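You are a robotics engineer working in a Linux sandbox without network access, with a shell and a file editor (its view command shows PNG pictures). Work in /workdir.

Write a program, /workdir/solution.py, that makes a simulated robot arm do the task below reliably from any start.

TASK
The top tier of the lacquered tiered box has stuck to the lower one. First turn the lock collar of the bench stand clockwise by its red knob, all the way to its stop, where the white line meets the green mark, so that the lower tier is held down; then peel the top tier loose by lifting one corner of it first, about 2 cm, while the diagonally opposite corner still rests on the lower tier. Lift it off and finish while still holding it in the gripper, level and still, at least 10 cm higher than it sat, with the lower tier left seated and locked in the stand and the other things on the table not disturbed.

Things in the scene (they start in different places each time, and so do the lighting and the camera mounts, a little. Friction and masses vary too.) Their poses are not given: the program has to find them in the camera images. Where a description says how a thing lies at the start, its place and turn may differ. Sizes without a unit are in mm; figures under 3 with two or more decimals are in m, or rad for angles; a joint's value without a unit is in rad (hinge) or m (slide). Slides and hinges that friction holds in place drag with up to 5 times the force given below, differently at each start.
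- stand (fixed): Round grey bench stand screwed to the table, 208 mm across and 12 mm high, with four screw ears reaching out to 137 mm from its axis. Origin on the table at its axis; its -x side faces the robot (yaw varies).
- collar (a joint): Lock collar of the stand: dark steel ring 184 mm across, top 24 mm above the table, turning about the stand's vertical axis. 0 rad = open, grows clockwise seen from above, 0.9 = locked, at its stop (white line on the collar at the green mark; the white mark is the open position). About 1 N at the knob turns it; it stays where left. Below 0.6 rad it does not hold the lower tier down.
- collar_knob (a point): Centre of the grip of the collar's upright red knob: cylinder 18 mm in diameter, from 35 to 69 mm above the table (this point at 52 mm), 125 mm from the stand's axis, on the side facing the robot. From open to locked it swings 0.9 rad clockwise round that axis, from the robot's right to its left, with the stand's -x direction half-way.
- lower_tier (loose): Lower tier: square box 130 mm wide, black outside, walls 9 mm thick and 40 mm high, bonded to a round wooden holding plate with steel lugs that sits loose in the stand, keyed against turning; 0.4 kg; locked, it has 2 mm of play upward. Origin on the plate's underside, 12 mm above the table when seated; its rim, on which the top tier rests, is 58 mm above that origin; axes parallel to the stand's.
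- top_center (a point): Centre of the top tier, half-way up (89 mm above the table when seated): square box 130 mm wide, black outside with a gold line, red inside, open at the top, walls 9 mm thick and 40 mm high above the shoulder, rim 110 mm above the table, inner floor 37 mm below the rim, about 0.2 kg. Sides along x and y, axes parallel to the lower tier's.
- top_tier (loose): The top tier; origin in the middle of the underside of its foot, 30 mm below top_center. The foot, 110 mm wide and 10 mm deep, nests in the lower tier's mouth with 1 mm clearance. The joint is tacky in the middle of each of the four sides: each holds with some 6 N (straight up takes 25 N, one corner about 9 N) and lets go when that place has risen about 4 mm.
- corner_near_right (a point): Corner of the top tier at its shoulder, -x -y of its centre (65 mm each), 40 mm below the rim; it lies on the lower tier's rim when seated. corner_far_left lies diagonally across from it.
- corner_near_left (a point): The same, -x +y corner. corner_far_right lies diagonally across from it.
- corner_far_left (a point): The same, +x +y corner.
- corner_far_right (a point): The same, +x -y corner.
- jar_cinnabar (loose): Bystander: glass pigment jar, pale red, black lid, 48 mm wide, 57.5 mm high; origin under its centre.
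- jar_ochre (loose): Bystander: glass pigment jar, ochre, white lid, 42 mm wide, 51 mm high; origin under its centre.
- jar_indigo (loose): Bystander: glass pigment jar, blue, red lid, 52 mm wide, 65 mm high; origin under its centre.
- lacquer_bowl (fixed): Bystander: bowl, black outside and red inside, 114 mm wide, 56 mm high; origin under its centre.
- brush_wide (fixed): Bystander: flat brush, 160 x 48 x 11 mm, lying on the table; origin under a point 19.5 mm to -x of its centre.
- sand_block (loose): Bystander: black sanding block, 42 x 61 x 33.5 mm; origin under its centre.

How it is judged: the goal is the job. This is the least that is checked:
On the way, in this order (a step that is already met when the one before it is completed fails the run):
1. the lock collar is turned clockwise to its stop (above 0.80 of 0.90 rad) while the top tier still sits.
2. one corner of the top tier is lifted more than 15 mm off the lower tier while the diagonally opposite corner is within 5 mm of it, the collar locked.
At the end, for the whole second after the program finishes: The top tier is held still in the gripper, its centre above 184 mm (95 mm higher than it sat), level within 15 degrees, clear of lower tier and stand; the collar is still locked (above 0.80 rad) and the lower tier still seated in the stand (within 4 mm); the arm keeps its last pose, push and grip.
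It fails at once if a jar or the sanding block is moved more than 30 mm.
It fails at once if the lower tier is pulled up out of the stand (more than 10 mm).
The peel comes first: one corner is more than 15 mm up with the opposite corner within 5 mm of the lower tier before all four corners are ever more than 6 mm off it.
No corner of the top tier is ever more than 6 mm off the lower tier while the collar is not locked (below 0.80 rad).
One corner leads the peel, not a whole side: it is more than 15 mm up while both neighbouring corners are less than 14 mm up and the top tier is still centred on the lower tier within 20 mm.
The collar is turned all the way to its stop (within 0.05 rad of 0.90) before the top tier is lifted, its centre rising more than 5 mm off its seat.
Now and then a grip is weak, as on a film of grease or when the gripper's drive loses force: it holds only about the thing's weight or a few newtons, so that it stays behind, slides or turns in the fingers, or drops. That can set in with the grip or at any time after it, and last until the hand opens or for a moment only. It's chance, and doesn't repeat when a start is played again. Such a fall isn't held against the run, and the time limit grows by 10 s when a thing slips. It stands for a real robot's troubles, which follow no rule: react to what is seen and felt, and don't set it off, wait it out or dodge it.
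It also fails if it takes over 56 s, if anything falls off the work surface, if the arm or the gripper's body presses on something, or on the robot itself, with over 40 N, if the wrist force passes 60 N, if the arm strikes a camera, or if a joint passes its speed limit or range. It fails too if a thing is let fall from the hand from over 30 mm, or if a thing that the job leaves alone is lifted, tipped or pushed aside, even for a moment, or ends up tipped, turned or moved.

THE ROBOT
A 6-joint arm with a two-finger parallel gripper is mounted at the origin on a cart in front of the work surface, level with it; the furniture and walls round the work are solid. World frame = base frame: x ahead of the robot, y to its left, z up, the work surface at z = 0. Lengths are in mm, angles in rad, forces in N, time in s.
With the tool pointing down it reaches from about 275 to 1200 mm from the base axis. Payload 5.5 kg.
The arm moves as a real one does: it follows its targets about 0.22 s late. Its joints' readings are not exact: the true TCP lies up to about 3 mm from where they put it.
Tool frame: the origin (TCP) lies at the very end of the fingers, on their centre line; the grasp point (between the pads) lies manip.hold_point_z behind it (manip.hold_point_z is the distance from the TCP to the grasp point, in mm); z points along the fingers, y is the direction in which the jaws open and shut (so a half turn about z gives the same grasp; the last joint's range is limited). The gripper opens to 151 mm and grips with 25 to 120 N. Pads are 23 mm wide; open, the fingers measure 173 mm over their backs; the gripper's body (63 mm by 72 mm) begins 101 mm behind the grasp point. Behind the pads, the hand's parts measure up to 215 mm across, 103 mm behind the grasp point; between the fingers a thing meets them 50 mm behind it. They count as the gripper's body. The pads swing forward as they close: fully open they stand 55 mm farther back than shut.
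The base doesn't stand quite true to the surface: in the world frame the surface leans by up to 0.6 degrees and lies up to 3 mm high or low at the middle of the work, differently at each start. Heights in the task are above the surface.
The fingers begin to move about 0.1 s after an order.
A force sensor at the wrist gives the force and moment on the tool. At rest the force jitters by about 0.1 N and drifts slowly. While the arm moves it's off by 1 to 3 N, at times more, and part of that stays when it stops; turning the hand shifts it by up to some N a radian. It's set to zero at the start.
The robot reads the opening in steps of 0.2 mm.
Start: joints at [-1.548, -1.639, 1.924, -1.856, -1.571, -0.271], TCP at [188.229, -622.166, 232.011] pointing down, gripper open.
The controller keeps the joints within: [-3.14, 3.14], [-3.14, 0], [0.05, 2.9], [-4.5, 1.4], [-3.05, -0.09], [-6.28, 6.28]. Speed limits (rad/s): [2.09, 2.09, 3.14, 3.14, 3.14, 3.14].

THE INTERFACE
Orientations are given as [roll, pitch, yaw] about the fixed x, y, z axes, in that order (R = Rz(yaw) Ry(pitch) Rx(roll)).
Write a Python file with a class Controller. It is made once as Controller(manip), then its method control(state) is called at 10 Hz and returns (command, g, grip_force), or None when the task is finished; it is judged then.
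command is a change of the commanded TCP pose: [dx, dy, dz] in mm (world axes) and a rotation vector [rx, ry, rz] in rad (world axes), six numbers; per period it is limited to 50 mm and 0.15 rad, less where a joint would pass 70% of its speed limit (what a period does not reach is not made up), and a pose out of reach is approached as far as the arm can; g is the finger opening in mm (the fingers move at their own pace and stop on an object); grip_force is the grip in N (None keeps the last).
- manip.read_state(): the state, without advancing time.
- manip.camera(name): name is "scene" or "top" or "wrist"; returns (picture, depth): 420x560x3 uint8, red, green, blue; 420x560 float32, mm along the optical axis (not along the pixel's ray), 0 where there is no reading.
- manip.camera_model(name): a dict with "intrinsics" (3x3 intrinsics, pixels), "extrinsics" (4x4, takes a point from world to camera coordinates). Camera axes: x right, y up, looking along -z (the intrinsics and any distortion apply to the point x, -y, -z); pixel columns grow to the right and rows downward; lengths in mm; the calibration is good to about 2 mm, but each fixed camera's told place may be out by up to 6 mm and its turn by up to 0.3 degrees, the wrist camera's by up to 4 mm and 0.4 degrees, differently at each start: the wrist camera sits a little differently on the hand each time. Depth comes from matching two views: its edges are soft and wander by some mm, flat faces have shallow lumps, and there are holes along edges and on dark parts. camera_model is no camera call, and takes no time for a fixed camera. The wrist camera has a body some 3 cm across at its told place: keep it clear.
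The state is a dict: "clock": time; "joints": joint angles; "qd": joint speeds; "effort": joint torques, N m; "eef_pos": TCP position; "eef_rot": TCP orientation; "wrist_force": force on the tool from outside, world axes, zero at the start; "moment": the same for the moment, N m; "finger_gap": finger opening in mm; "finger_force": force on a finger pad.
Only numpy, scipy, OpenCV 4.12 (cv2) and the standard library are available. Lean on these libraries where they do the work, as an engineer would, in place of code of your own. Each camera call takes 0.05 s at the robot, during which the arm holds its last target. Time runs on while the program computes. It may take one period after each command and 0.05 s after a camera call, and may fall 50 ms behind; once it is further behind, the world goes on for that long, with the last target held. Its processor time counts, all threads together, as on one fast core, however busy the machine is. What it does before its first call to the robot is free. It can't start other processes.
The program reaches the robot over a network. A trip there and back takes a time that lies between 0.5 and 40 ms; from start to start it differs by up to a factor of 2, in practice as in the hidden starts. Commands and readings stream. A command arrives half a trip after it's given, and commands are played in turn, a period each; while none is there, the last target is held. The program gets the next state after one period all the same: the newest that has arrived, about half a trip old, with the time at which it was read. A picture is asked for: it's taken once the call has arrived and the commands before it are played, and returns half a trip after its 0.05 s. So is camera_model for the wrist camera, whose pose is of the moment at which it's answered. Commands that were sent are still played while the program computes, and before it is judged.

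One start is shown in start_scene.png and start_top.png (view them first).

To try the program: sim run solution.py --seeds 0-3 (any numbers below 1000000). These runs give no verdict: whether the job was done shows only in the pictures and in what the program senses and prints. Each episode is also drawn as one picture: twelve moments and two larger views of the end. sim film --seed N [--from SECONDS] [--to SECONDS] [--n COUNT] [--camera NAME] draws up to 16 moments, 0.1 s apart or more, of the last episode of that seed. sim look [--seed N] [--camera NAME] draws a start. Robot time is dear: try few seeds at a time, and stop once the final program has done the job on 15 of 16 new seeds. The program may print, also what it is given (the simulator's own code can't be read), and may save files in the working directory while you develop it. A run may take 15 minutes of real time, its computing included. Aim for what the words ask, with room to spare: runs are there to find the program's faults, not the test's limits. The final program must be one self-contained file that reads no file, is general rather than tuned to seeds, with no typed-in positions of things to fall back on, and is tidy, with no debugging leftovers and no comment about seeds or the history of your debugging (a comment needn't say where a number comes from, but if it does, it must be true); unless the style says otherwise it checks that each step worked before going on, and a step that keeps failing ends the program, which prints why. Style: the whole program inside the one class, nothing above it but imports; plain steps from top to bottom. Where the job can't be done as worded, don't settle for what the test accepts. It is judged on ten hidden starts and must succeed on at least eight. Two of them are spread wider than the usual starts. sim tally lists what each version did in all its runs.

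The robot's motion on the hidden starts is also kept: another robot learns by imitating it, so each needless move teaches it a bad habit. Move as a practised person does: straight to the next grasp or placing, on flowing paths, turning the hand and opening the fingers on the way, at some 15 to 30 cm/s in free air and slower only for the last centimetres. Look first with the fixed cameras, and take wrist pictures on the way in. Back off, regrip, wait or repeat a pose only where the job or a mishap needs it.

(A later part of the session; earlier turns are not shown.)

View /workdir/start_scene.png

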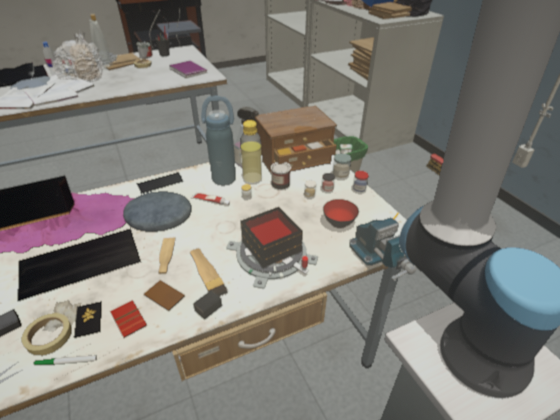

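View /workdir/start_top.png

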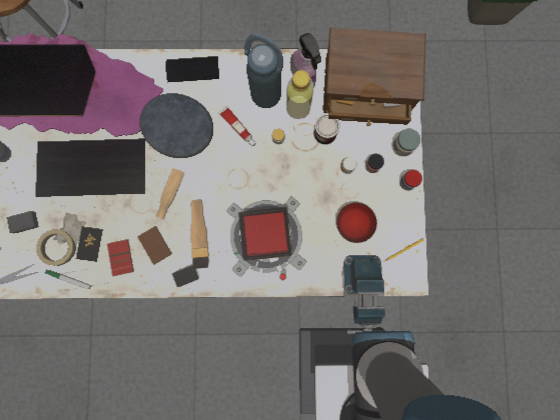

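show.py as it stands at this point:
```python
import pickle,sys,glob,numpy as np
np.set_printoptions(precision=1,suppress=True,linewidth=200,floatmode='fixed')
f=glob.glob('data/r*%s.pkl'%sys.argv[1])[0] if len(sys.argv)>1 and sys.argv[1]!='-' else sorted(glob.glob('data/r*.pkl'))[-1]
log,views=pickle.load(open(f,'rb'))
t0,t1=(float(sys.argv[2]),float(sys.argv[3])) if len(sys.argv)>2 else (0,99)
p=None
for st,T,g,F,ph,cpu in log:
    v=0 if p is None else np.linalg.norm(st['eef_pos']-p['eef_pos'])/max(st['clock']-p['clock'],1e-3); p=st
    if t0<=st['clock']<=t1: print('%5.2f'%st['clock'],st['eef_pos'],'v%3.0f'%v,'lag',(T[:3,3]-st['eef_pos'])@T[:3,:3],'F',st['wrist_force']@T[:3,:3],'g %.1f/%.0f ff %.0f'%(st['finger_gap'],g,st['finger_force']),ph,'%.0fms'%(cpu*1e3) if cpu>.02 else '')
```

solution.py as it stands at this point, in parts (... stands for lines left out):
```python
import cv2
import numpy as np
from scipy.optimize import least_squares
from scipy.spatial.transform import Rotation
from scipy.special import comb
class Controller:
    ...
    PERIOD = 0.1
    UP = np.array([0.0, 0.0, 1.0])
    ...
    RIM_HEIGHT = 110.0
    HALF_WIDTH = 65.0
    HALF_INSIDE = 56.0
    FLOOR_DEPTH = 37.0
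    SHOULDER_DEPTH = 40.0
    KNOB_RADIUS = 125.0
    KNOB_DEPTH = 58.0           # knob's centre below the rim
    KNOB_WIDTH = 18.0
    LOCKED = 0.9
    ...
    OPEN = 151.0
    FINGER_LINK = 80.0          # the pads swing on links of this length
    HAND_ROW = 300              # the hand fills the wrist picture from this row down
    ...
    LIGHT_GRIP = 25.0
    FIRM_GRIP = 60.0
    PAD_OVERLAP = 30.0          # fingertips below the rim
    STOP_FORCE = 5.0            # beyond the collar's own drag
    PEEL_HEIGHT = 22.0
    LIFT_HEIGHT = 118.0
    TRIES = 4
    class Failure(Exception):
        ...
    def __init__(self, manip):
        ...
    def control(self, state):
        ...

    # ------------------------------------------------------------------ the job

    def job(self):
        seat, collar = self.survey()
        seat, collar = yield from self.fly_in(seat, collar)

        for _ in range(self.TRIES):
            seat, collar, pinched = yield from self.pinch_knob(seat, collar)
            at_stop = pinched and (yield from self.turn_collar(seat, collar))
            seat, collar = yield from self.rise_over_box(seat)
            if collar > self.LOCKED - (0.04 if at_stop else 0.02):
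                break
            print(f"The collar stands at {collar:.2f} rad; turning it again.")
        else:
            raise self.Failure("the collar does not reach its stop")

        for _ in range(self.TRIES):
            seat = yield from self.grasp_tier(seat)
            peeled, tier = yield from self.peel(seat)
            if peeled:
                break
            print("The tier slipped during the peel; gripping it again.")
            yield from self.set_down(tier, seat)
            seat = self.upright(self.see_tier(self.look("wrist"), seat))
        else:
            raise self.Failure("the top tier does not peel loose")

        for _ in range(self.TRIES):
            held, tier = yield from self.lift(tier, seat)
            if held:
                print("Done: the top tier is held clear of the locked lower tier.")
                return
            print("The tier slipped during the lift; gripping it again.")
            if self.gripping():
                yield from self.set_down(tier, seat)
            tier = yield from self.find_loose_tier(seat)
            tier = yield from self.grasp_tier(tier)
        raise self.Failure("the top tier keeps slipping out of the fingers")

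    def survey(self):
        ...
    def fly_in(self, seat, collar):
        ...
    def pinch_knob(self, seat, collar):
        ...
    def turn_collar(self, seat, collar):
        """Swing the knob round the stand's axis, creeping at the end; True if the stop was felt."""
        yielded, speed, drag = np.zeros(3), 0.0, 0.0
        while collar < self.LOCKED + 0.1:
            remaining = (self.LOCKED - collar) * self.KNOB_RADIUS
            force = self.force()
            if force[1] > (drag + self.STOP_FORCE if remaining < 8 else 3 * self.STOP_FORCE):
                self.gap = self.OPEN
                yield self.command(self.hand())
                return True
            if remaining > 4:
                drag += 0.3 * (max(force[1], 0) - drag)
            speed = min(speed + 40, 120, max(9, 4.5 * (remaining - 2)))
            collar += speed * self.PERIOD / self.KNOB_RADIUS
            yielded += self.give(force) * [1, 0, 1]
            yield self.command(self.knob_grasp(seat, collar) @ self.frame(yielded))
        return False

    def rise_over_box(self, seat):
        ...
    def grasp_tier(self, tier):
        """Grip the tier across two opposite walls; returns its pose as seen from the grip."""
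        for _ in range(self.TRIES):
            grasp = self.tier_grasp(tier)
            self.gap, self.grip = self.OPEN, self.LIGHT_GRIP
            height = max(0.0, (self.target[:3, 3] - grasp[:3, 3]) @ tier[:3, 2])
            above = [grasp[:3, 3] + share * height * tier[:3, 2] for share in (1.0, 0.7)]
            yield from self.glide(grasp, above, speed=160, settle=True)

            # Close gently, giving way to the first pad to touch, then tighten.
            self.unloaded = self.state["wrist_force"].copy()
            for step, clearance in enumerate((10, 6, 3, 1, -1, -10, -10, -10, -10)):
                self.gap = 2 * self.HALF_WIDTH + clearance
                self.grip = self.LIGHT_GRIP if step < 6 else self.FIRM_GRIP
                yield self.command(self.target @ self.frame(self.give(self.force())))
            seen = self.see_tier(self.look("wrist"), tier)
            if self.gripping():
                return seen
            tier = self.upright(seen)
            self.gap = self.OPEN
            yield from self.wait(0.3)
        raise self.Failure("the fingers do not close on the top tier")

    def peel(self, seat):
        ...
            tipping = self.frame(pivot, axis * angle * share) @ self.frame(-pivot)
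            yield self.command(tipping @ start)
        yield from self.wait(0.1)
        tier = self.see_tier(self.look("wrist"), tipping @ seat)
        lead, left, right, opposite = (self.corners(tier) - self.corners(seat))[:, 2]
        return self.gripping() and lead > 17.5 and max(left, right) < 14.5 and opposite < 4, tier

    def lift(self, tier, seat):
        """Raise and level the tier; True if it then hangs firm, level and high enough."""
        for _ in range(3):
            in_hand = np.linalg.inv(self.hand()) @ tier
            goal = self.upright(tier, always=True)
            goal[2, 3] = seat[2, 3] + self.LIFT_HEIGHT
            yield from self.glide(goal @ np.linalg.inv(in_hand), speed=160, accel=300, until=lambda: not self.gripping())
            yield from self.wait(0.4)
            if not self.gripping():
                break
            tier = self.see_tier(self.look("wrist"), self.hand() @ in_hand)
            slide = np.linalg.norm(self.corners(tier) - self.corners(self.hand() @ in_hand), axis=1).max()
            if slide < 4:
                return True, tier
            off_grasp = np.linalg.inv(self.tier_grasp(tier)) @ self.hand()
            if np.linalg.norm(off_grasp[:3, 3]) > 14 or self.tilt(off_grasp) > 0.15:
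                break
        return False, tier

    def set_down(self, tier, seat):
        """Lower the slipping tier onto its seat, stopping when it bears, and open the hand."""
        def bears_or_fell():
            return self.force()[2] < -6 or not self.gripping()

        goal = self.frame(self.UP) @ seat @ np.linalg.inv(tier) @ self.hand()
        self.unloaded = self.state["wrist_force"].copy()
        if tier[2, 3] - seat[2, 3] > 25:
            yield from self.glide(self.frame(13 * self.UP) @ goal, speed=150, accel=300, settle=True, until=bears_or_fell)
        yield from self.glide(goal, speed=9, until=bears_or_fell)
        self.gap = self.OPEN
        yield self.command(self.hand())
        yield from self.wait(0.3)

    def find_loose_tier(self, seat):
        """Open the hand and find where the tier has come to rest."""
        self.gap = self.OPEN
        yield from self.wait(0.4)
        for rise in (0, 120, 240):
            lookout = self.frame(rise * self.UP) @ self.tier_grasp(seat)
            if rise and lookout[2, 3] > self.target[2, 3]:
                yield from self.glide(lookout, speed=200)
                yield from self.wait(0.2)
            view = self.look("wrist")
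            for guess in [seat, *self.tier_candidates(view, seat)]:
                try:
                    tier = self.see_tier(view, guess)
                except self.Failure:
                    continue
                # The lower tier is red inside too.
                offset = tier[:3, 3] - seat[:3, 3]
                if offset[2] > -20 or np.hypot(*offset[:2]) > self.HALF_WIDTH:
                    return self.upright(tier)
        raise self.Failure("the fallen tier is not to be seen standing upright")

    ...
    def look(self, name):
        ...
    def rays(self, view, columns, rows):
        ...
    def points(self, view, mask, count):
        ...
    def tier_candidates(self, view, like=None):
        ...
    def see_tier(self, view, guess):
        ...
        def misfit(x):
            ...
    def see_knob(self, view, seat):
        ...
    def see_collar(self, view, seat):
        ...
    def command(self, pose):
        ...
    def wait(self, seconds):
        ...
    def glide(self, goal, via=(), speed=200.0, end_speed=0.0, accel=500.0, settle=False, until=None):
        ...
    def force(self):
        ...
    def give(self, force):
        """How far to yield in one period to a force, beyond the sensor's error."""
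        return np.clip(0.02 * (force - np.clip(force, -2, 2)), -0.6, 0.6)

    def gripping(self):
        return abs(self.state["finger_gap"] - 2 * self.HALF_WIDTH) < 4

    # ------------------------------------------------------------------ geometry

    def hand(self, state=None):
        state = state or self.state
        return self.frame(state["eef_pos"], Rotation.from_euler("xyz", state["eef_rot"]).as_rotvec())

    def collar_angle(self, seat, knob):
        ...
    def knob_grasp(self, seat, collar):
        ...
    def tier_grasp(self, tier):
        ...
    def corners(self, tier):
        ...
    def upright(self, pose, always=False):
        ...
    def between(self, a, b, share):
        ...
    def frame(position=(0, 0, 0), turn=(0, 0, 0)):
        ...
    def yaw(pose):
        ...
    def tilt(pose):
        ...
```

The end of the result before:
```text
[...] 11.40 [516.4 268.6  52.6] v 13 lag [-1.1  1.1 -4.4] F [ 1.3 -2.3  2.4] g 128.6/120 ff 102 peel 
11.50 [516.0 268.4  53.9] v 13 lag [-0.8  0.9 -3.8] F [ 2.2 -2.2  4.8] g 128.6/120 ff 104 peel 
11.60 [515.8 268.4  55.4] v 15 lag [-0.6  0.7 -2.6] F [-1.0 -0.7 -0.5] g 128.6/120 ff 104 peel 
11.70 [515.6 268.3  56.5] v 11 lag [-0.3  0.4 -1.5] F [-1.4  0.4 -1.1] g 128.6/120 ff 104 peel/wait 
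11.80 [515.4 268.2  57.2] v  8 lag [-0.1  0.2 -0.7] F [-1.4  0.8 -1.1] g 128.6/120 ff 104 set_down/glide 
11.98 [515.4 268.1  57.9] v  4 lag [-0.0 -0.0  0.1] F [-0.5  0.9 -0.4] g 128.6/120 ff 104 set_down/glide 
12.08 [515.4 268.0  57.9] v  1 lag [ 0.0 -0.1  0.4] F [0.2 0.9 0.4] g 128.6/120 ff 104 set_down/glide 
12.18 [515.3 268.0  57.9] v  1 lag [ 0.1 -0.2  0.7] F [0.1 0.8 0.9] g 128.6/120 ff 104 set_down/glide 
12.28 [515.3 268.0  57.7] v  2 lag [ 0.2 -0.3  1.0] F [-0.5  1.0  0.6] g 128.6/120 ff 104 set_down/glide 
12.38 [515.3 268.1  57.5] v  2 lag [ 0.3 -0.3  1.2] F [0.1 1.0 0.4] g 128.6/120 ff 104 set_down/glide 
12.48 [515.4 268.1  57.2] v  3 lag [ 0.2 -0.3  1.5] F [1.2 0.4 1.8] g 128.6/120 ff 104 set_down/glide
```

```bash
cd /workdir; python3 show.py 1181 9.9 13.3 | cut -c1-130; cat > e2.py <<'E'
exec(open('ed.py').read())
rep('''        for _ in range(self.TRIES):
            seat = yield from self.grasp_tier(seat)
            peeled, tier = yield from self.peel(seat)
''','''        seat = tier = yield from self.grasp_tier(seat)
        for _ in range(self.TRIES):
            peeled, tier = yield from self.peel(tier, seat)
''')
rep('''            yield from self.set_down(tier, seat)
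            seat = self.upright(self.see_tier(self.look("wrist"), seat))
''','''            tier = yield from self.regrip(tier, seat)
''')
rep('''            if self.gripping():
                yield from self.set_down(tier, seat)
            tier = yield from self.find_loose_tier(seat)
            tier = yield from self.grasp_tier(tier)
''','''            tier = yield from self.regrip(tier, seat)
''')
rep('''            if self.gripping():
                return seen
''','''            if self.firm():
                return seen
            print("The grip on the tier is not firm; closing the hand again.")
''')
rep('4.5 * (remaining - 2)','4.5 * remaining')
fn('peel','''
    def peel(self, tier, seat):
        """Tip the tier about its far left corner; True if the near right one is seen to be up."""
        pivot = self.frame([self.HALF_WIDTH, self.HALF_WIDTH, -self.SHOULDER_DEPTH])
        angle = np.arcsin(self.PEEL_HEIGHT / (2 * np.sqrt(2) * self.HALF_WIDTH))
        goal = seat @ pivot @ self.frame(turn=angle * np.array([-1, 1, 0]) / np.sqrt(2))
        for _ in range(2):
            start, hand = tier @ pivot, self.hand()
            to_hand = np.linalg.inv(start) @ self.target
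            periods = max(4, round(11 * np.sqrt(self.tilt(np.linalg.inv(start) @ goal) / angle)))
            for share in 0.5 - 0.5 * np.cos(np.linspace(0, np.pi, periods + 1)[1:]):
                if not self.firm():
                    break
                yield self.command(self.between(start, goal, share) @ to_hand)
            yield from self.wait(0.1)
            view = self.look("wrist")
            tier = self.see_tier(view, self.hand() @ np.linalg.inv(hand) @ tier)
            lead, left, right, opposite = (self.corners(tier) - self.corners(seat))[:, 2]
            if lead > 17.5 and max(left, right) < 14 and opposite < 4:
                return True, tier
            if not self.well_held(tier):
                break
        return False, tier
''')
fn('lift','''
    def lift(self, tier, seat):
        """Raise and level the tier; True if it got there without sliding in the fingers."""
        for _ in range(3):
            if not self.well_held(tier):
                break
            in_hand = np.linalg.inv(self.hand()) @ tier
            goal = self.upright(tier, always=True)
            goal[2, 3] = seat[2, 3] + self.LIFT_HEIGHT
            yield from self.glide(goal @ np.linalg.inv(in_hand), speed=160, accel=300, until=lambda: not self.firm())
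            yield from self.wait(0.4)
            if not self.gripping():
                break
            view = self.look("wrist")
            expected = self.hand() @ in_hand
            try:
                tier = self.see_tier(view, expected)
            except self.Failure:
                return False, expected
            slide = np.linalg.norm(self.corners(tier) - self.corners(expected), axis=1).max()
            if self.firm() and slide < 4 and tier[2, 3] > goal[2, 3] - 6:
                return True, tier
        return False, tier

    def regrip(self, tier, seat):
        """After a slip: put the tier down if it is still held, find it and take it afresh."""
        if self.gripping():
            yield from self.set_down(tier, seat)
        self.gap = self.OPEN
        yield self.command(self.hand())
        yield from self.wait(0.3)
        tier = yield from self.find_loose_tier(seat)
        return (yield from self.grasp_tier(tier))
''')
rep('''seat, stopping when it bears, and open the hand."""''','''seat, stopping when it bears."""''')
rep('''until=bears_or_fell)
        self.gap = self.OPEN
        yield self.command(self.hand())
        yield from self.wait(0.3)
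''','''until=bears_or_fell)
''')
rep('''        """Open the hand and find where the tier has come to rest."""
        self.gap = self.OPEN
        yield from self.wait(0.4)
''','''        """Find where the tier has come to rest, looking from higher up if need be."""
''')
rep('''    # ------------------------------------------------------------------ geometry''','''    def firm(self):
        return self.gripping() and self.state["finger_force"] > self.FIRM_GRIP / 2

    def well_held(self, tier):
        """Whether the grip is firm and the pads are still about where they belong on the tier."""
        error = np.linalg.inv(self.tier_grasp(tier)) @ self.hand()
        return self.firm() and abs(error[2, 3]) < 7 and abs(error[0, 3]) < 15 and self.tilt(error) < 0.08

    # ------------------------------------------------------------------ geometry''')
open('solution.py','w').write(s)
E
python3 e2.py
cat >> dev_tail.py <<'E'
    def peel(s,t,seat):
        r=yield from super().peel(t,seat)
        print('   peel',r[0],(s.corners(r[1])-s.corners(seat))[:,2]); return r
    def lift(s,t,seat):
        r=yield from super().lift(t,seat)
        print('   lift',r[0],'%.1f'%(r[1][2,3]-seat[2,3]),'tilt %.3f'%s.tilt(r[1])); return r
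E
cat solution.py dev_tail.py > dev.py; sim run dev.py --seeds 3-8
```

```text
 9.93 [507.0 299.4  50.8] v  7 lag [ 0.0 -0.0  0.5] F [-0.4  0.2 -0.0] g 133.1/129 ff 0 grasp_tier 
10.03 [507.1 299.4  50.5] v  3 lag [ 0.0 -0.0  0.2] F [-0.6  0.3  0.1] g 130.9/120 ff 0 grasp_tier 
10.12 [507.5 299.5  50.7] v  5 lag [-0.3  0.2  0.4] F [-2.2  0.5 -8.0] g 129.6/120 ff 39 grasp_tier 
10.22 [508.0 299.6  51.2] v  7 lag [-0.8  0.5  0.6] F [ -3.5   1.1 -15.8] g 128.8/120 ff 93 grasp_tier 
10.32 [508.0 299.6  51.1] v  1 lag [-0.8  0.5  0.5] F [ 0.6 -0.8 -0.6] g 129.0/120 ff 80 grasp_tier 
10.43 [507.3 299.5  50.6] v  9 lag [-0.2  0.2 -0.3] F [ 0.1 -0.2 -0.6] g 129.8/120 ff 15 peel 21ms
10.61 [507.2 299.5  50.6] v  1 lag [-0.2  0.2 -0.9] F [-0.1 -0.1  0.6] g 129.8/120 ff 14 peel 
10.71 [507.0 299.5  50.7] v  1 lag [-0.3  0.4 -1.9] F [-0.3 -0.2  0.7] g 129.8/120 ff 14 peel 
10.81 [506.9 299.5  50.9] v  3 lag [-0.4  0.6 -3.0] F [-0.6 -0.3  0.9] g 129.8/120 ff 14 peel 
10.91 [506.8 299.4  51.5] v  6 lag [-0.6  0.8 -4.0] F [-0.5 -0.6  1.2] g 129.8/120 ff 14 peel 
11.01 [506.6 299.3  52.3] v  9 lag [-0.7  0.9 -4.7] F [-0.7 -0.2  1.3] g 129.8/120 ff 14 peel 
11.11 [506.4 299.2  53.5] v 12 lag [-0.8  1.0 -5.1] F [-0.7  0.3  1.5] g 129.8/120 ff 15 peel 
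11.21 [506.8 299.3  55.4] v 19 lag [-1.3  1.4 -4.5] F [-0.4 -1.3  0.1] g 128.6/120 ff 100 peel 
11.31 [506.2 299.0  56.6] v 13 lag [-1.0  1.2 -4.4] F [ 0.7 -2.1  3.5] g 128.6/120 ff 103 peel 
11.41 [505.8 298.8  57.8] v 13 lag [-0.7  0.8 -3.8] F [ 2.0 -2.5  6.9] g 128.4/120 ff 105 peel 
11.51 [505.6 298.8  59.3] v 15 lag [-0.5  0.7 -2.6] F [-1.1 -0.9  1.0] g 128.4/120 ff 105 peel 
11.61 [505.4 298.7  60.4] v 11 lag [-0.3  0.4 -1.6] F [-2.2  1.1 -0.6] g 128.6/120 ff 105 peel/wait 
11.71 [505.3 298.6  61.2] v  8 lag [-0.1  0.1 -0.8] F [-1.9  1.2 -0.5] g 128.6/120 ff 105 set_down/glide 
11.89 [505.2 298.5  61.8] v  3 lag [ 0.0 -0.1 -0.0] F [-0.2  0.9  1.4] g 128.4/120 ff 105 set_down/glide 
11.99 [505.2 298.4  61.8] v  1 lag [ 0.0 -0.2  0.3] F [0.2 0.6 2.0] g 128.4/120 ff 105 set_down/glide 
12.09 [505.2 298.4  61.8] v  1 lag [ 0.1 -0.3  0.6] F [0.2 0.8 2.5] g 128.4/120 ff 105 set_down/glide 
12.19 [505.1 298.4  61.6] v  2 lag [ 0.3 -0.4  0.8] F [-0.5  1.1  2.9] g 128.4/120 ff 105 set_down/glide 
12.29 [505.1 298.4  61.3] v  2 lag [ 0.3 -0.5  1.1] F [-0.9  1.4  1.6] g 128.4/120 ff 105 set_down/glide 
12.39 [505.1 298.5  61.0] v  4 lag [ 0.4 -0.5  1.3] F [-0.6  1.0  2.4] g 128.4/120 ff 105 set_down/glide 
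12.49 [505.2 298.5  60.7] v  4 lag [ 0.3 -0.5  1.6] F [-0.4  1.5 -0.2] g 128.6/120 ff 105 set_down/glide 
12.59 [505.4 298.5  60.4] v  4 lag [ 0.2 -0.5  1.9] F [-1.3  2.8 -5.2] g 128.6/120 ff 105 set_down/glide 
12.69 [505.8 298.7  60.2] v  4 lag [0.0 0.0 0.0] F [-1.8  2.2 -8.7] g 128.6/151 ff 106 set_down 
12.79 [506.0 298.9  59.7] v  5 lag [-0.2  0.2 -0.5] F [-0.4  0.1 -3.7] g 128.6/151 ff 106 set_down/wait 
12.89 [505.5 298.8  59.3] v  6 lag [ 0.2  0.0 -0.8] F [-0.8  0.5  0.3] g 138.0/151 ff 0 set_down/wait 
12.99 [505.7 298.8  59.7] v  4 lag [ 0.1  0.0 -0.5] F [-0.3  0.4 -0.1] g 149.0/151 ff 0 set_down/wait 
13.09 [505.8 298.7  60.0] v  3 lag [ 1.6 -0.0  0.9] F [-0.4  0.1 -0.0] g 150.7/151 ff 0 grasp_tier/glide 20ms
13.28 [505.8 298.7  60.1] v  1 lag [ 1.8 -0.1  3.3] F [-0.6  0.3  0.1] g 150.7/151 ff 0 grasp_tier/glide 
seed 3: ran (14.51 s)
  peaks (forces smoothed over 0.04 s; joint_speed as a share of its limit): {'wrist_N': 24.91, 'joint_speed': 0.39}
  printed:
    0.1 tier [488.36 255.37 109.73] yaw 0.068 tilt 0.036 dcorner z [-1.67 -1.07  2.93  3.53] d [-0.29 -0.09  0.91]
       collar 0.115
    3.5 tier [491.21 258.77 110.07] yaw 0.056 tilt 0.015 dcorner z [-0.64  1.26 -0.56  1.35] d [2.85 3.4  0.35]
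       collar 0.140
       pinched collar 0.133 mount y 7.4
       stop True hand angle 0.918
    8.2 tier [489.29 261.8  108.1 ] yaw 0.055 tilt 0.012 dcorner z [-3.01 -1.78 -2.16 -0.93] d [-1.63  2.25 -1.97]
       collar 0.900
    10.2 tier [493.42 261.68 108.5 ] yaw 0.056 tilt 0.009 dcorner z [-0.39  0.61  0.19  1.19] d [ 4.14 -0.13  0.4 ]
    11.4 tier [495.93 265.01 118.06] yaw 0.057 tilt 0.102 dcorner z [-0.96 -0.62 -0.15  0.19] d [-0.01 -0.23 -0.36]
       peel True [19.91  9.64  9.89 -0.38]
    13.2 tier [495.77 265.14 226.3 ] yaw 0.056 tilt 0.003 dcorner z [ 0.42  0.23  0.09 -0.11] d [-0.03  0.17  0.16]
       lift True 117.8 tilt 0.003
    Done: the top tier is held clear of the locked lower tier.
    LOG 1799217585_1272
seed 4: ran (14.32 s)
  peaks (forces smoothed over 0.04 s; joint_speed as a share of its limit): {'wrist_N': 27.14, 'joint_speed': 0.35}
  printed:
    0.1 tier [587.14 174.78 107.16] yaw -0.341 tilt 0.054 dcorner z [ 6.28  2.59  0.39 -3.3 ] d [-0.42  0.3   1.43]
       collar 0.268
    3.4 tier [594.26 171.18 109.65] yaw -0.342 tilt 0.008 dcorner z [2.52 3.24 1.74 2.46] d [ 7.11 -3.6   2.49]
       collar 0.297
       pinched collar 0.290 mount y 7.2
       stop True hand angle 0.915
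    8.0 tier [594.47 174.37 108.16] yaw -0.344 tilt 0.005 dcorner z [-1.27 -1.05 -1.92 -1.71] d [ 0.04  2.27 -1.49]
       collar 0.894
    9.9 tier [598.35 172.86 108.83] yaw -0.340 tilt 0.010 dcorner z [ 1.27  1.42 -0.08  0.07] d [ 3.87 -1.51  0.67]
    11.2 tier [601.99 175.   118.33] yaw -0.340 tilt 0.120 dcorner z [-0.66 -0.54 -0.08  0.04] d [-0.29  0.04 -0.29]
       peel True [20.16  9.62  9.95 -0.59]
    13.0 tier [602.05 174.94 226.47] yaw -0.340 tilt 0.003 dcorner z [ 0.28 -0.07  0.19 -0.15] d [ 0.23 -0.06  0.06]
       lift True 117.6 tilt 0.003
    Done: the top tier is held clear of the locked lower tier.
    LOG 1799217587_1269
seed 5: ran (14.3 s)
  peaks (forces smoothed over 0.04 s; joint_speed as a share of its limit): {'wrist_N': 20.16, 'joint_speed': 0.36}
  printed:
    0.1 tier [627.05 229.53 116.77] yaw -0.169 tilt 0.069 dcorner z [-2.69  6.29 -2.38  6.6 ] d [-0.44 -0.23  1.86]
       collar 0.206
    3.5 tier [636.29 226.21 108.37] yaw -0.181 tilt 0.016 dcorner z [-8.64 -6.94 -9.86 -8.16] d [ 9.24 -3.32 -8.4 ]
       collar 0.225
       pinched collar 0.209 mount y 6.2
       stop True hand angle 0.904
    8.0 tier [634.25 230.33 106.93] yaw -0.186 tilt 0.012 dcorner z [-1.81 -0.39 -2.48 -1.06] d [-1.95  2.16 -1.44]
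       collar 0.897
    9.9 tier [638.81 229.32 106.81] yaw -0.184 tilt 0.013 dcorner z [-0.88  0.78 -1.01  0.65] d [ 4.57 -1.   -0.12]
    11.2 tier [642.11 231.93 116.29] yaw -0.184 tilt 0.104 dcorner z [-0.79 -0.68 -0.03  0.09] d [-0.1  -0.04 -0.33]
       peel True [20.02  9.45  9.94 -0.63]
    13.0 tier [642.02 231.96 224.47] yaw -0.183 tilt 0.004 dcorner z [ 0.41 -0.1   0.21 -0.3 ] d [0.04 0.05 0.05]
       lift True 117.7 tilt 0.004
    Done: the top tier is held clear of the locked lower tier.
    LOG 1799217584_1270
seed 6: ran (16.47 s)
  peaks (forces smoothed over 0.04 s; joint_speed as a share of its limit): {'wrist_N': 25.73, 'joint_speed': 0.37}
  printed:
    0.1 tier [496.01 311.52 121.6 ] yaw -0.098 tilt 0.022 dcorner z [ 0.52 -0.63  3.15  2.  ] d [-0.18 -0.02  1.25]
       collar 0.026
    3.7 tier [500.33 312.99 116.89] yaw -0.108 tilt 0.019 dcorner z [-3.65 -3.31 -6.08 -5.74] d [ 4.32  1.47 -4.7 ]
       collar 0.044
       pinched collar 0.030 mount y 6.4
       stop True hand angle 0.918
    8.5 tier [497.07 318.12 114.4 ] yaw -0.112 tilt 0.017 dcorner z [-1.59 -1.2  -3.77 -3.37] d [-2.73  3.41 -2.49]
       collar 0.896
    10.5 tier [502.   316.97 115.72] yaw -0.111 tilt 0.009 dcorner z [1.44 2.18 0.46 1.19] d [ 4.93 -1.14  1.32]
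    The grip on the tier is not firm; closing the hand again.
    12.1 tier [502.79 316.63 115.53] yaw -0.111 tilt 0.014 dcorner z [ 0.27  1.01 -1.39 -0.65] d [ 0.79 -0.35 -0.19]
    13.4 tier [506.15 319.42 125.  ] yaw -0.111 tilt 0.113 dcorner z [-1.16 -0.62 -0.06  0.48] d [-0.   -0.13 -0.3 ]
       peel True [19.59  9.51  9.93 -0.14]
    15.2 tier [505.98 319.38 233.22] yaw -0.110 tilt 0.008 dcorner z [ 0.74  0.45 -0.17 -0.47] d [-0.01  0.02  0.14]
       lift True 117.7 tilt 0.008
    Done: the top tier is held clear of the locked lower tier.
    LOG 1799217591_1273
seed 7: ran (14.97 s)
  peaks (forces smoothed over 0.04 s; joint_speed as a share of its limit): {'wrist_N': 24.7, 'joint_speed': 0.35}
  printed:
    0.1 tier [573.27 327.6  114.52] yaw -0.219 tilt 0.053 dcorner z [ 5.38 -1.46  4.49 -2.34] d [-0.13 -0.06  1.46]
       collar 0.096
    3.8 tier [573.59 327.83 111.34] yaw -0.224 tilt 0.013 dcorner z [-3.16 -2.   -4.36 -3.2 ] d [ 0.32  0.23 -3.18]
       collar 0.117
       pinched collar 0.118 mount y 8.3
       stop True hand angle 0.925
    8.6 tier [573.79 329.72 111.06] yaw -0.223 tilt 0.007 dcorner z [-0.25  0.35 -0.9  -0.29] d [ 0.19  2.02 -0.27]
       collar 0.899
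    10.6 tier [576.67 328.92 111.36] yaw -0.221 tilt 0.010 dcorner z [-0.18  1.04 -0.44  0.77] d [ 2.88 -0.8   0.3 ]
    11.9 tier [580.11 331.27 120.99] yaw -0.223 tilt 0.107 dcorner z [-0.81  0.14 -0.69  0.26] d [-0.16 -0.11 -0.25]
       peel True [20.05 10.33  9.39 -0.33]
    13.7 tier [580.11 331.27 229.  ] yaw -0.221 tilt 0.006 dcorner z [ 0.35 -0.37  0.52 -0.2 ] d [0.15 0.05 0.07]
       lift True 117.6 tilt 0.006
    Done: the top tier is held clear of the locked lower tier.
    LOG 1799217606_1302
seed 8: ran (14.85 s)
  peaks (forces smoothed over 0.04 s; joint_speed as a share of its limit): {'wrist_N': 26.99, 'joint_speed': 0.37}
  printed:
    0.1 tier [557.03 315.78 118.73] yaw 0.227 tilt 0.019 dcorner z [ 2.88  0.82  1.63 -0.43] d [-0.19  0.19  1.22]
       collar 0.065
    3.8 tier [561.38 318.26 107.62] yaw 0.218 tilt 0.010 dcorner z [-10.71 -10.27 -11.94 -11.5 ] d [  4.34   2.48 -11.11]
       collar 0.097
       pinched collar 0.099 mount y 8.5
       stop True hand angle 0.914
    8.5 tier [560.37 319.06 108.35] yaw 0.222 tilt 0.010 dcorner z [1.44 1.24 0.22 0.02] d [-1.18  1.07  0.73]
       collar 0.896
    10.5 tier [562.41 319.38 108.39] yaw 0.219 tilt 0.007 dcorner z [ 0.5   0.41 -0.34 -0.43] d [2.04 0.32 0.04]
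    11.8 tier [564.39 323.26 118.  ] yaw 0.218 tilt 0.115 dcorner z [-0.97 -0.41 -0.23  0.33] d [-0.12 -0.16 -0.29]
       peel True [19.93  9.88  9.88 -0.18]
    13.5 tier [564.34 323.28 226.07] yaw 0.218 tilt 0.005 dcorner z [ 0.49  0.34 -0.15 -0.29] d [0.1  0.06 0.1 ]
       lift True 117.7 tilt 0.005
    Done: the top tier is held clear of the locked lower tier.
    LOG 1799217609_1305
seed 3 drawn, picture: /workdir/pics/film_19_3.png
seed 4 drawn, picture: /workdir/pics/film_19_4.png
seed 5 drawn, picture: /workdir/pics/film_19_5.png
seed 6 drawn, picture: /workdir/pics/film_19_6.png
seed 7 drawn, picture: /workdir/pics/film_19_7.png
seed 8 drawn, picture: /workdir/pics/film_19_8.png
6 run
```

```bash
cd /workdir; cat > fault_tail.py <<'E'

Dev = Controller
class Controller(Dev):
    def __init__(s,m):
        s.on=False; s.used=False; s.z0=None
        rs=m.read_state
        class W:
            camera=m.camera; camera_model=m.camera_model
            def read_state(w): return s.spoof(rs())
        super().__init__(W())
    def spoof(s,st):
        if s.on and MODE[0]!='drop': st=dict(st,finger_force=90. if st['finger_gap']>126 else 0.)
        return st
    def control(s,st): return super().control(s.spoof(st))
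    def fault(s,out):
        z=s.state['eef_pos'][2]
        if s.phase.startswith(MODE[1]) and s.z0 is None: s.z0=z
        if not s.used and s.z0 is not None and z>=s.z0+MODE[2]:
            s.used=s.on=True; s.n=0; print('   FAULT',MODE,s.state['clock'])
        if s.on:
            s.n+=1
            if s.gap>140 or s.n>MODE[3]: s.on=False
            else: return out[0],MODE[4],out[2]
        return out
E
mk(){ (cat solution.py dev_tail.py; echo "MODE=$2"; cat fault_tail.py) > $1; }
mk fa.py "('grease','peel',0,99,130.6)"; mk fb.py "('drop','lift',25,3,134)";  mk fc.py "('drop','lift',85,3,134)"
for p in "fa 10" "fb 11" "fc 12"; do set -- $p; sim run $1.py --seeds $2-$2 | awk '/FAULT/{f=1} f||/^seed|peaks/'; done
```

```text
seed 10: stopped at 0.00 s: the program stopped with an error, or used up its computing time (0.0 s)
  peaks (forces smoothed over 0.04 s; joint_speed as a share of its limit): {'wrist_N': 0.0, 'joint_speed': 0.0}
seed 11: stopped at 0.00 s: the program stopped with an error, or used up its computing time (0.0 s)
  peaks (forces smoothed over 0.04 s; joint_speed as a share of its limit): {'wrist_N': 0.0, 'joint_speed': 0.0}
seed 12: stopped at 0.00 s: the program stopped with an error, or used up its computing time (0.0 s)
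  peaks (forces smoothed over 0.04 s; joint_speed as a share of its limit): {'wrist_N': 0.0, 'joint_speed': 0.0}
```

```bash
cd /workdir; sed -i 's/camera=m.camera; camera_model=m.camera_model/camera=staticmethod(m.camera); camera_model=staticmethod(m.camera_model)/' fault_tail.py
mk(){ (cat solution.py dev_tail.py; echo "MODE=$2"; cat fault_tail.py) > $1; }
mk fa.py "('grease','peel',0,99,130.6)"; mk fb.py "('drop','lift',25,3,134)";  mk fc.py "('drop','lift',85,3,134)"
sim run fa.py --seeds 10-10
```

```text
seed 10: ran (15.38 s)
  peaks (forces smoothed over 0.04 s; joint_speed as a share of its limit): {'wrist_N': 20.96, 'joint_speed': 0.35}
  printed:
    0.1 tier [603.01 197.1  114.17] yaw -0.286 tilt 0.018 dcorner z [ 1.91 -0.25  2.68  0.52] d [-0.24  0.04  1.21]
       collar 0.238
    3.5 tier [603.77 195.52 110.03] yaw -0.287 tilt 0.017 dcorner z [-3.57 -2.66 -5.6  -4.69] d [ 0.76 -1.57 -4.14]
       collar 0.274
       pinched collar 0.288 mount y 10.0
       stop True hand angle 0.923
    8.1 tier [602.61 196.86 108.42] yaw -0.289 tilt 0.012 dcorner z [-1.25 -0.56 -2.65 -1.96] d [-0.95  3.14 -1.61]
       collar 0.898
    10.1 tier [606.73 195.2  108.72] yaw -0.288 tilt 0.014 dcorner z [ 0.6   1.51 -0.91  0.  ] d [ 4.11 -1.66  0.3 ]
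       FAULT ('grease', 'peel', 0, 99, 130.6) 10.0667
    11.3 tier [608.51 197.4  113.64] yaw -0.282 tilt 0.058 dcorner z [-10.68  -6.05  -3.86   0.77] d [-1.94 -0.18 -4.73]
    12.3 tier [611.47 197.79 119.52] yaw -0.288 tilt 0.128 dcorner z [ 0.43  0.48 -0.14 -0.09] d [0.14 0.03 0.16]
       peel True [22.45 11.39 10.86 -0.2 ]
    14.1 tier [611.4  197.82 226.5 ] yaw -0.287 tilt 0.004 dcorner z [ 0.37 -0.11  0.38 -0.1 ] d [0.06 0.04 0.14]
       lift True 117.8 tilt 0.004
    Done: the top tier is held clear of the locked lower tier.
    LOG 1799217681_1428
seed 10 drawn, picture: /workdir/pics/film_23_10.png
1 run
```

```bash
cd /workdir; mk(){ (cat solution.py dev_tail.py; echo "MODE=$2"; cat fault_tail.py) > $1; }
mk fa.py "('grease','peel',0,99,132)"
for p in "fa 10" "fb 11" "fc 12"; do set -- $p; sim run $1.py --seeds $2-$2 | awk '/FAULT/{f=1} f||/^seed|peaks/'; done
```

```text
seed 10: ran (18.02 s)
  peaks (forces smoothed over 0.04 s; joint_speed as a share of its limit): {'wrist_N': 20.96, 'joint_speed': 0.35}
       FAULT ('grease', 'peel', 0, 99, 132) 10.0667
    11.3 tier [607.36 196.98 110.25] yaw -0.281 tilt 0.014 dcorner z [-18.29 -10.21  -6.94   1.15] d [-3.24 -0.57 -8.28]
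       peel False [ 2.51 -0.03  3.08  0.54]
    The tier slipped during the peel; gripping it again.
    12.2 tier [606.94 196.23 109.01] yaw -0.283 tilt 0.014 dcorner z [0.21 0.32 0.26 0.37] d [0.21 1.03 0.29]
    13.7 tier [607.48 195.59 108.7 ] yaw -0.282 tilt 0.012 dcorner z [-0.16  0.83 -1.44 -0.46] d [ 0.55 -0.64 -0.31]
    14.9 tier [610.5 197.5 118.3] yaw -0.288 tilt 0.116 dcorner z [-0.75 -0.22 -0.42  0.11] d [-0.19 -0.01 -0.3 ]
       peel True [20.1  10.01  9.68 -0.42]
    16.7 tier [610.49 197.48 226.47] yaw -0.289 tilt 0.001 dcorner z [0.22 0.07 0.16 0.02] d [ 0.13 -0.01  0.12]
       lift True 117.8 tilt 0.001
    Done: the top tier is held clear of the locked lower tier.
    LOG 1799217717_1464
seed 10 drawn, picture: /workdir/pics/film_24_10.png
1 run
seed 11: ran (18.54 s)
  peaks (forces smoothed over 0.04 s; joint_speed as a share of its limit): {'wrist_N': 23.77, 'joint_speed': 0.37}
       FAULT ('drop', 'lift', 25, 3, 134) 12.425
       lift False 9.6 tilt 0.116
    The tier slipped during the lift; gripping it again.
    13.5 tier [527.03 305.28 111.01] yaw -0.385 tilt 0.073 dcorner z [12.93  6.76  5.96 -0.21] d [-0.29  0.64  6.25]
    15.5 tier [528.75 305.   110.59] yaw -0.383 tilt 0.076 dcorner z [-0.23 -1.21  0.39 -0.6 ] d [ 1.72 -0.28 -0.42]
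    17.2 tier [528.55 304.97 222.13] yaw -0.383 tilt 0.004 dcorner z [-0.29  0.14 -0.62 -0.18] d [-0.07 -0.01 -0.24]
       lift True 117.4 tilt 0.004
    Done: the top tier is held clear of the locked lower tier.
    LOG 1799217752_1484
seed 11 drawn, picture: /workdir/pics/film_25_11.png
1 run
seed 12: ran (18.87 s)
  peaks (forces smoothed over 0.04 s; joint_speed as a share of its limit): {'wrist_N': 27.44, 'joint_speed': 0.37}
       FAULT ('drop', 'lift', 85, 3, 134) 12.6083
       lift False 9.5 tilt 0.107
    The tier slipped during the lift; gripping it again.
    13.6 tier [481.82 236.87 122.64] yaw -0.064 tilt 0.010 dcorner z [ 9.55  9.88 10.06 10.39] d [-35.31 -18.24   9.97]
    15.8 tier [483.97 236.33 122.75] yaw -0.065 tilt 0.006 dcorner z [-0.46  0.04  0.19  0.69] d [ 2.15 -0.53  0.12]
    17.6 tier [483.8  236.33 230.16] yaw -0.064 tilt 0.003 dcorner z [ 0.06 -0.17 -0.15 -0.38] d [-0.05  0.   -0.16]
       lift True 117.5 tilt 0.003
    Done: the top tier is held clear of the locked lower tier.
    LOG 1799217786_1504
seed 12 drawn, picture: /workdir/pics/film_26_12.png
1 run
```

View /workdir/pics/film_26_12.png

```bash
cd /workdir; python3 show.py 1504 12.3 16 | cut -c1-130
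```

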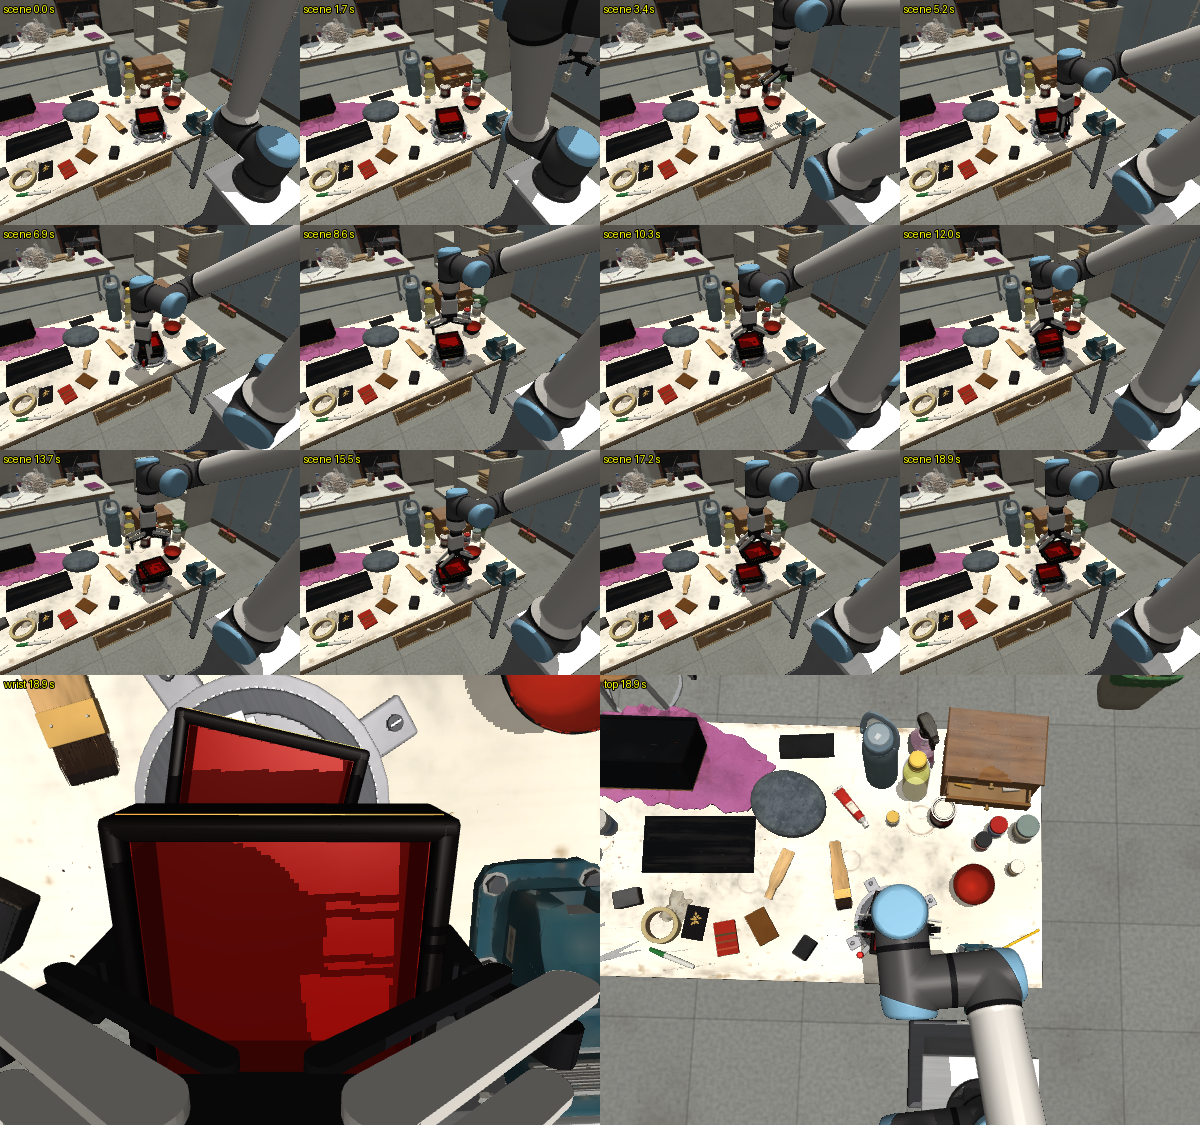

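```text
12.31 [513.9 257.1 114.7] v137 lag [  1.3  -1.5 -41.8] F [-0.0 -0.1  1.3] g 128.6/120 ff 107 lift/lift/glide 
12.41 [514.6 257.5 128.1] v135 lag [  1.1  -1.3 -34.8] F [-0.7  0.0  1.9] g 128.6/120 ff 107 lift/lift/glide 
12.51 [515.3 257.9 140.2] v121 lag [  0.8  -1.0 -26.6] F [-0.2 -0.1  0.9] g 128.6/120 ff 107 lift/lift/glide 
12.61 [515.8 258.2 150.2] v100 lag [  0.5  -0.7 -18.0] F [-0.5 -0.1  0.7] g 128.6/120 ff 107 lift/lift/glide 
12.71 [516.1 258.5 157.8] v 76 lag [  0.3  -0.4 -10.4] F [-0.4 -0.2  1.6] g 128.6/120 ff 107 lift/lift/wait 
12.81 [516.5 258.6 162.9] v 52 lag [ 0.1 -0.2 -5.2] F [-0.4 -0.1 -0.9] g 133.8/120 ff 0 lift/lift/wait 
12.91 [516.6 258.7 165.9] v 29 lag [-0.0 -0.0 -2.3] F [-0.1 -0.3 -0.6] g 134.0/120 ff 0 lift/lift/wait 
13.01 [516.6 258.7 167.2] v 13 lag [-0.0 -0.0 -1.0] F [-0.1 -0.1 -0.2] g 134.0/120 ff 0 lift/lift/wait 
13.11 [516.6 258.8 167.8] v  6 lag [0.0 0.0 0.0] F [-0.1 -0.2  0.3] g 125.4/151 ff 0 regrip 
13.21 [516.6 258.8 168.0] v  2 lag [ 0.0 -0.0  0.2] F [-0.2  0.0 -0.0] g 120.0/151 ff 0 regrip/wait 
13.31 [516.6 258.8 168.0] v  0 lag [ 0.0 -0.0  0.2] F [-0.3 -0.0 -0.2] g 128.8/151 ff 0 regrip/wait 
13.41 [516.6 258.8 167.9] v  1 lag [ 0.0 -0.0  0.1] F [-0.3 -0.2 -0.1] g 142.3/151 ff 0 regrip/wait 
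13.51 [516.6 258.8 167.8] v  1 lag [-1.0  1.1  0.1] F [-0.1 -0.0 -0.3] g 150.7/151 ff 0 regrip/grasp_tier/glide 36ms
13.69 [516.6 258.8 167.8] v  0 lag [-5.4  5.8  1.2] F [-0.2  0.1 -0.1] g 150.7/151 ff 0 regrip/grasp_tier/glide 
13.79 [516.3 258.6 167.7] v  4 lag [-12.4  12.9   5.6] F [-0.1 -0.1 -0.2] g 150.7/151 ff 0 regrip/grasp_tier/glide 
13.89 [514.6 257.5 167.5] v 20 lag [-18.9  18.5  15.7] F [ 0.2 -0.3 -0.8] g 150.7/151 ff 0 regrip/grasp_tier/glide 
13.99 [510.4 254.7 166.1] v 52 lag [-20.5  18.7  28.2] F [ 0.4 -0.5 -0.6] g 150.7/151 ff 0 regrip/grasp_tier/glide 
14.09 [503.9 250.6 162.0] v 88 lag [-17.8  15.0  38.9] F [ 0.7 -0.3 -1.5] g 150.7/151 ff 0 regrip/grasp_tier/glide 
14.19 [496.9 246.1 153.9] v116 lag [-13.1  10.3  46.1] F [ 0.3  0.1 -0.7] g 150.7/151 ff 0 regrip/grasp_tier/glide 
14.29 [491.2 242.5 142.5] v133 lag [-8.6  6.3 50.1] F [-0.3  1.2 -0.9] g 150.7/151 ff 0 regrip/grasp_tier/glide 
14.39 [487.3 240.1 129.0] v143 lag [-5.2  3.6 51.4] F [-0.5  0.7 -0.4] g 150.7/151 ff 0 regrip/grasp_tier/glide 
14.49 [484.9 238.6 114.4] v148 lag [-2.9  1.9 47.1] F [-0.6 -0.4 -0.4] g 150.7/151 ff 0 regrip/grasp_tier/glide 
14.59 [483.5 237.7  99.6] v149 lag [-1.6  1.0 38.0] F [ 0.1 -0.0 -0.3] g 150.7/151 ff 0 regrip/grasp_tier/glide 
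14.69 [482.7 237.3  85.7] v139 lag [-0.8  0.5 26.4] F [-0.4 -0.5  0.8] g 150.7/151 ff 0 regrip/grasp_tier/glide 
14.79 [482.3 237.0  74.7] v110 lag [-0.4  0.2 15.4] F [-0.2 -0.3  0.4] g 150.7/140 ff 0 regrip/grasp_tier 
14.89 [481.9 236.9  67.1] v 76 lag [-0.1  0.1  7.9] F [-0.9  0.0  0.1] g 150.7/136 ff 0 regrip/grasp_tier 
14.99 [481.8 236.9  62.8] v 44 lag [0.0 0.0 3.5] F [-0.1  0.4  0.6] g 144.6/133 ff 0 regrip/grasp_tier 
15.09 [481.7 236.9  60.8] v 20 lag [ 0.1 -0.0  1.5] F [-0.2  0.2  0.2] g 136.1/131 ff 0 regrip/grasp_tier 
15.19 [481.8 236.9  59.9] v  9 lag [ 0.0 -0.0  0.6] F [-0.2 -0.0  0.3] g 133.1/129 ff 0 regrip/grasp_tier 
15.29 [481.8 236.8  59.5] v  4 lag [ 0.0 -0.0  0.3] F [-0.2  0.7 -0.4] g 130.9/120 ff 0 regrip/grasp_tier 
15.39 [482.2 236.9  59.8] v  5 lag [-0.4  0.1  0.4] F [-1.6  0.6 -6.3] g 129.4/120 ff 39 regrip/grasp_tier 
15.49 [482.8 237.0  60.3] v  7 lag [-1.0  0.2  0.6] F [ -2.8   0.5 -15.9] g 128.8/120 ff 93 regrip/grasp_tier 
15.59 [482.8 237.0  60.3] v  0 lag [-1.0  0.2  0.4] F [ -2.6   0.4 -15.0] g 128.8/120 ff 93 regrip/grasp_tier 
15.69 [482.8 237.0  60.3] v  0 lag [-1.0  0.2 -1.1] F [ -0.3  -0.0 -10.9] g 128.8/120 ff 93 lift/lift/glide 23ms
15.88 [482.6 237.0  60.4] v  1 lag [-0.8  0.2 -5.1] F [ 1.5 -0.3 -5.5] g 128.6/120 ff 97 lift/lift/glide 
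15.97 [482.2 236.9  60.5] v  5 lag [ -0.3   0.1 -11.7] F [ 0.3 -0.1  0.3] g 128.6/120 ff 101 lift/lift/glide
```

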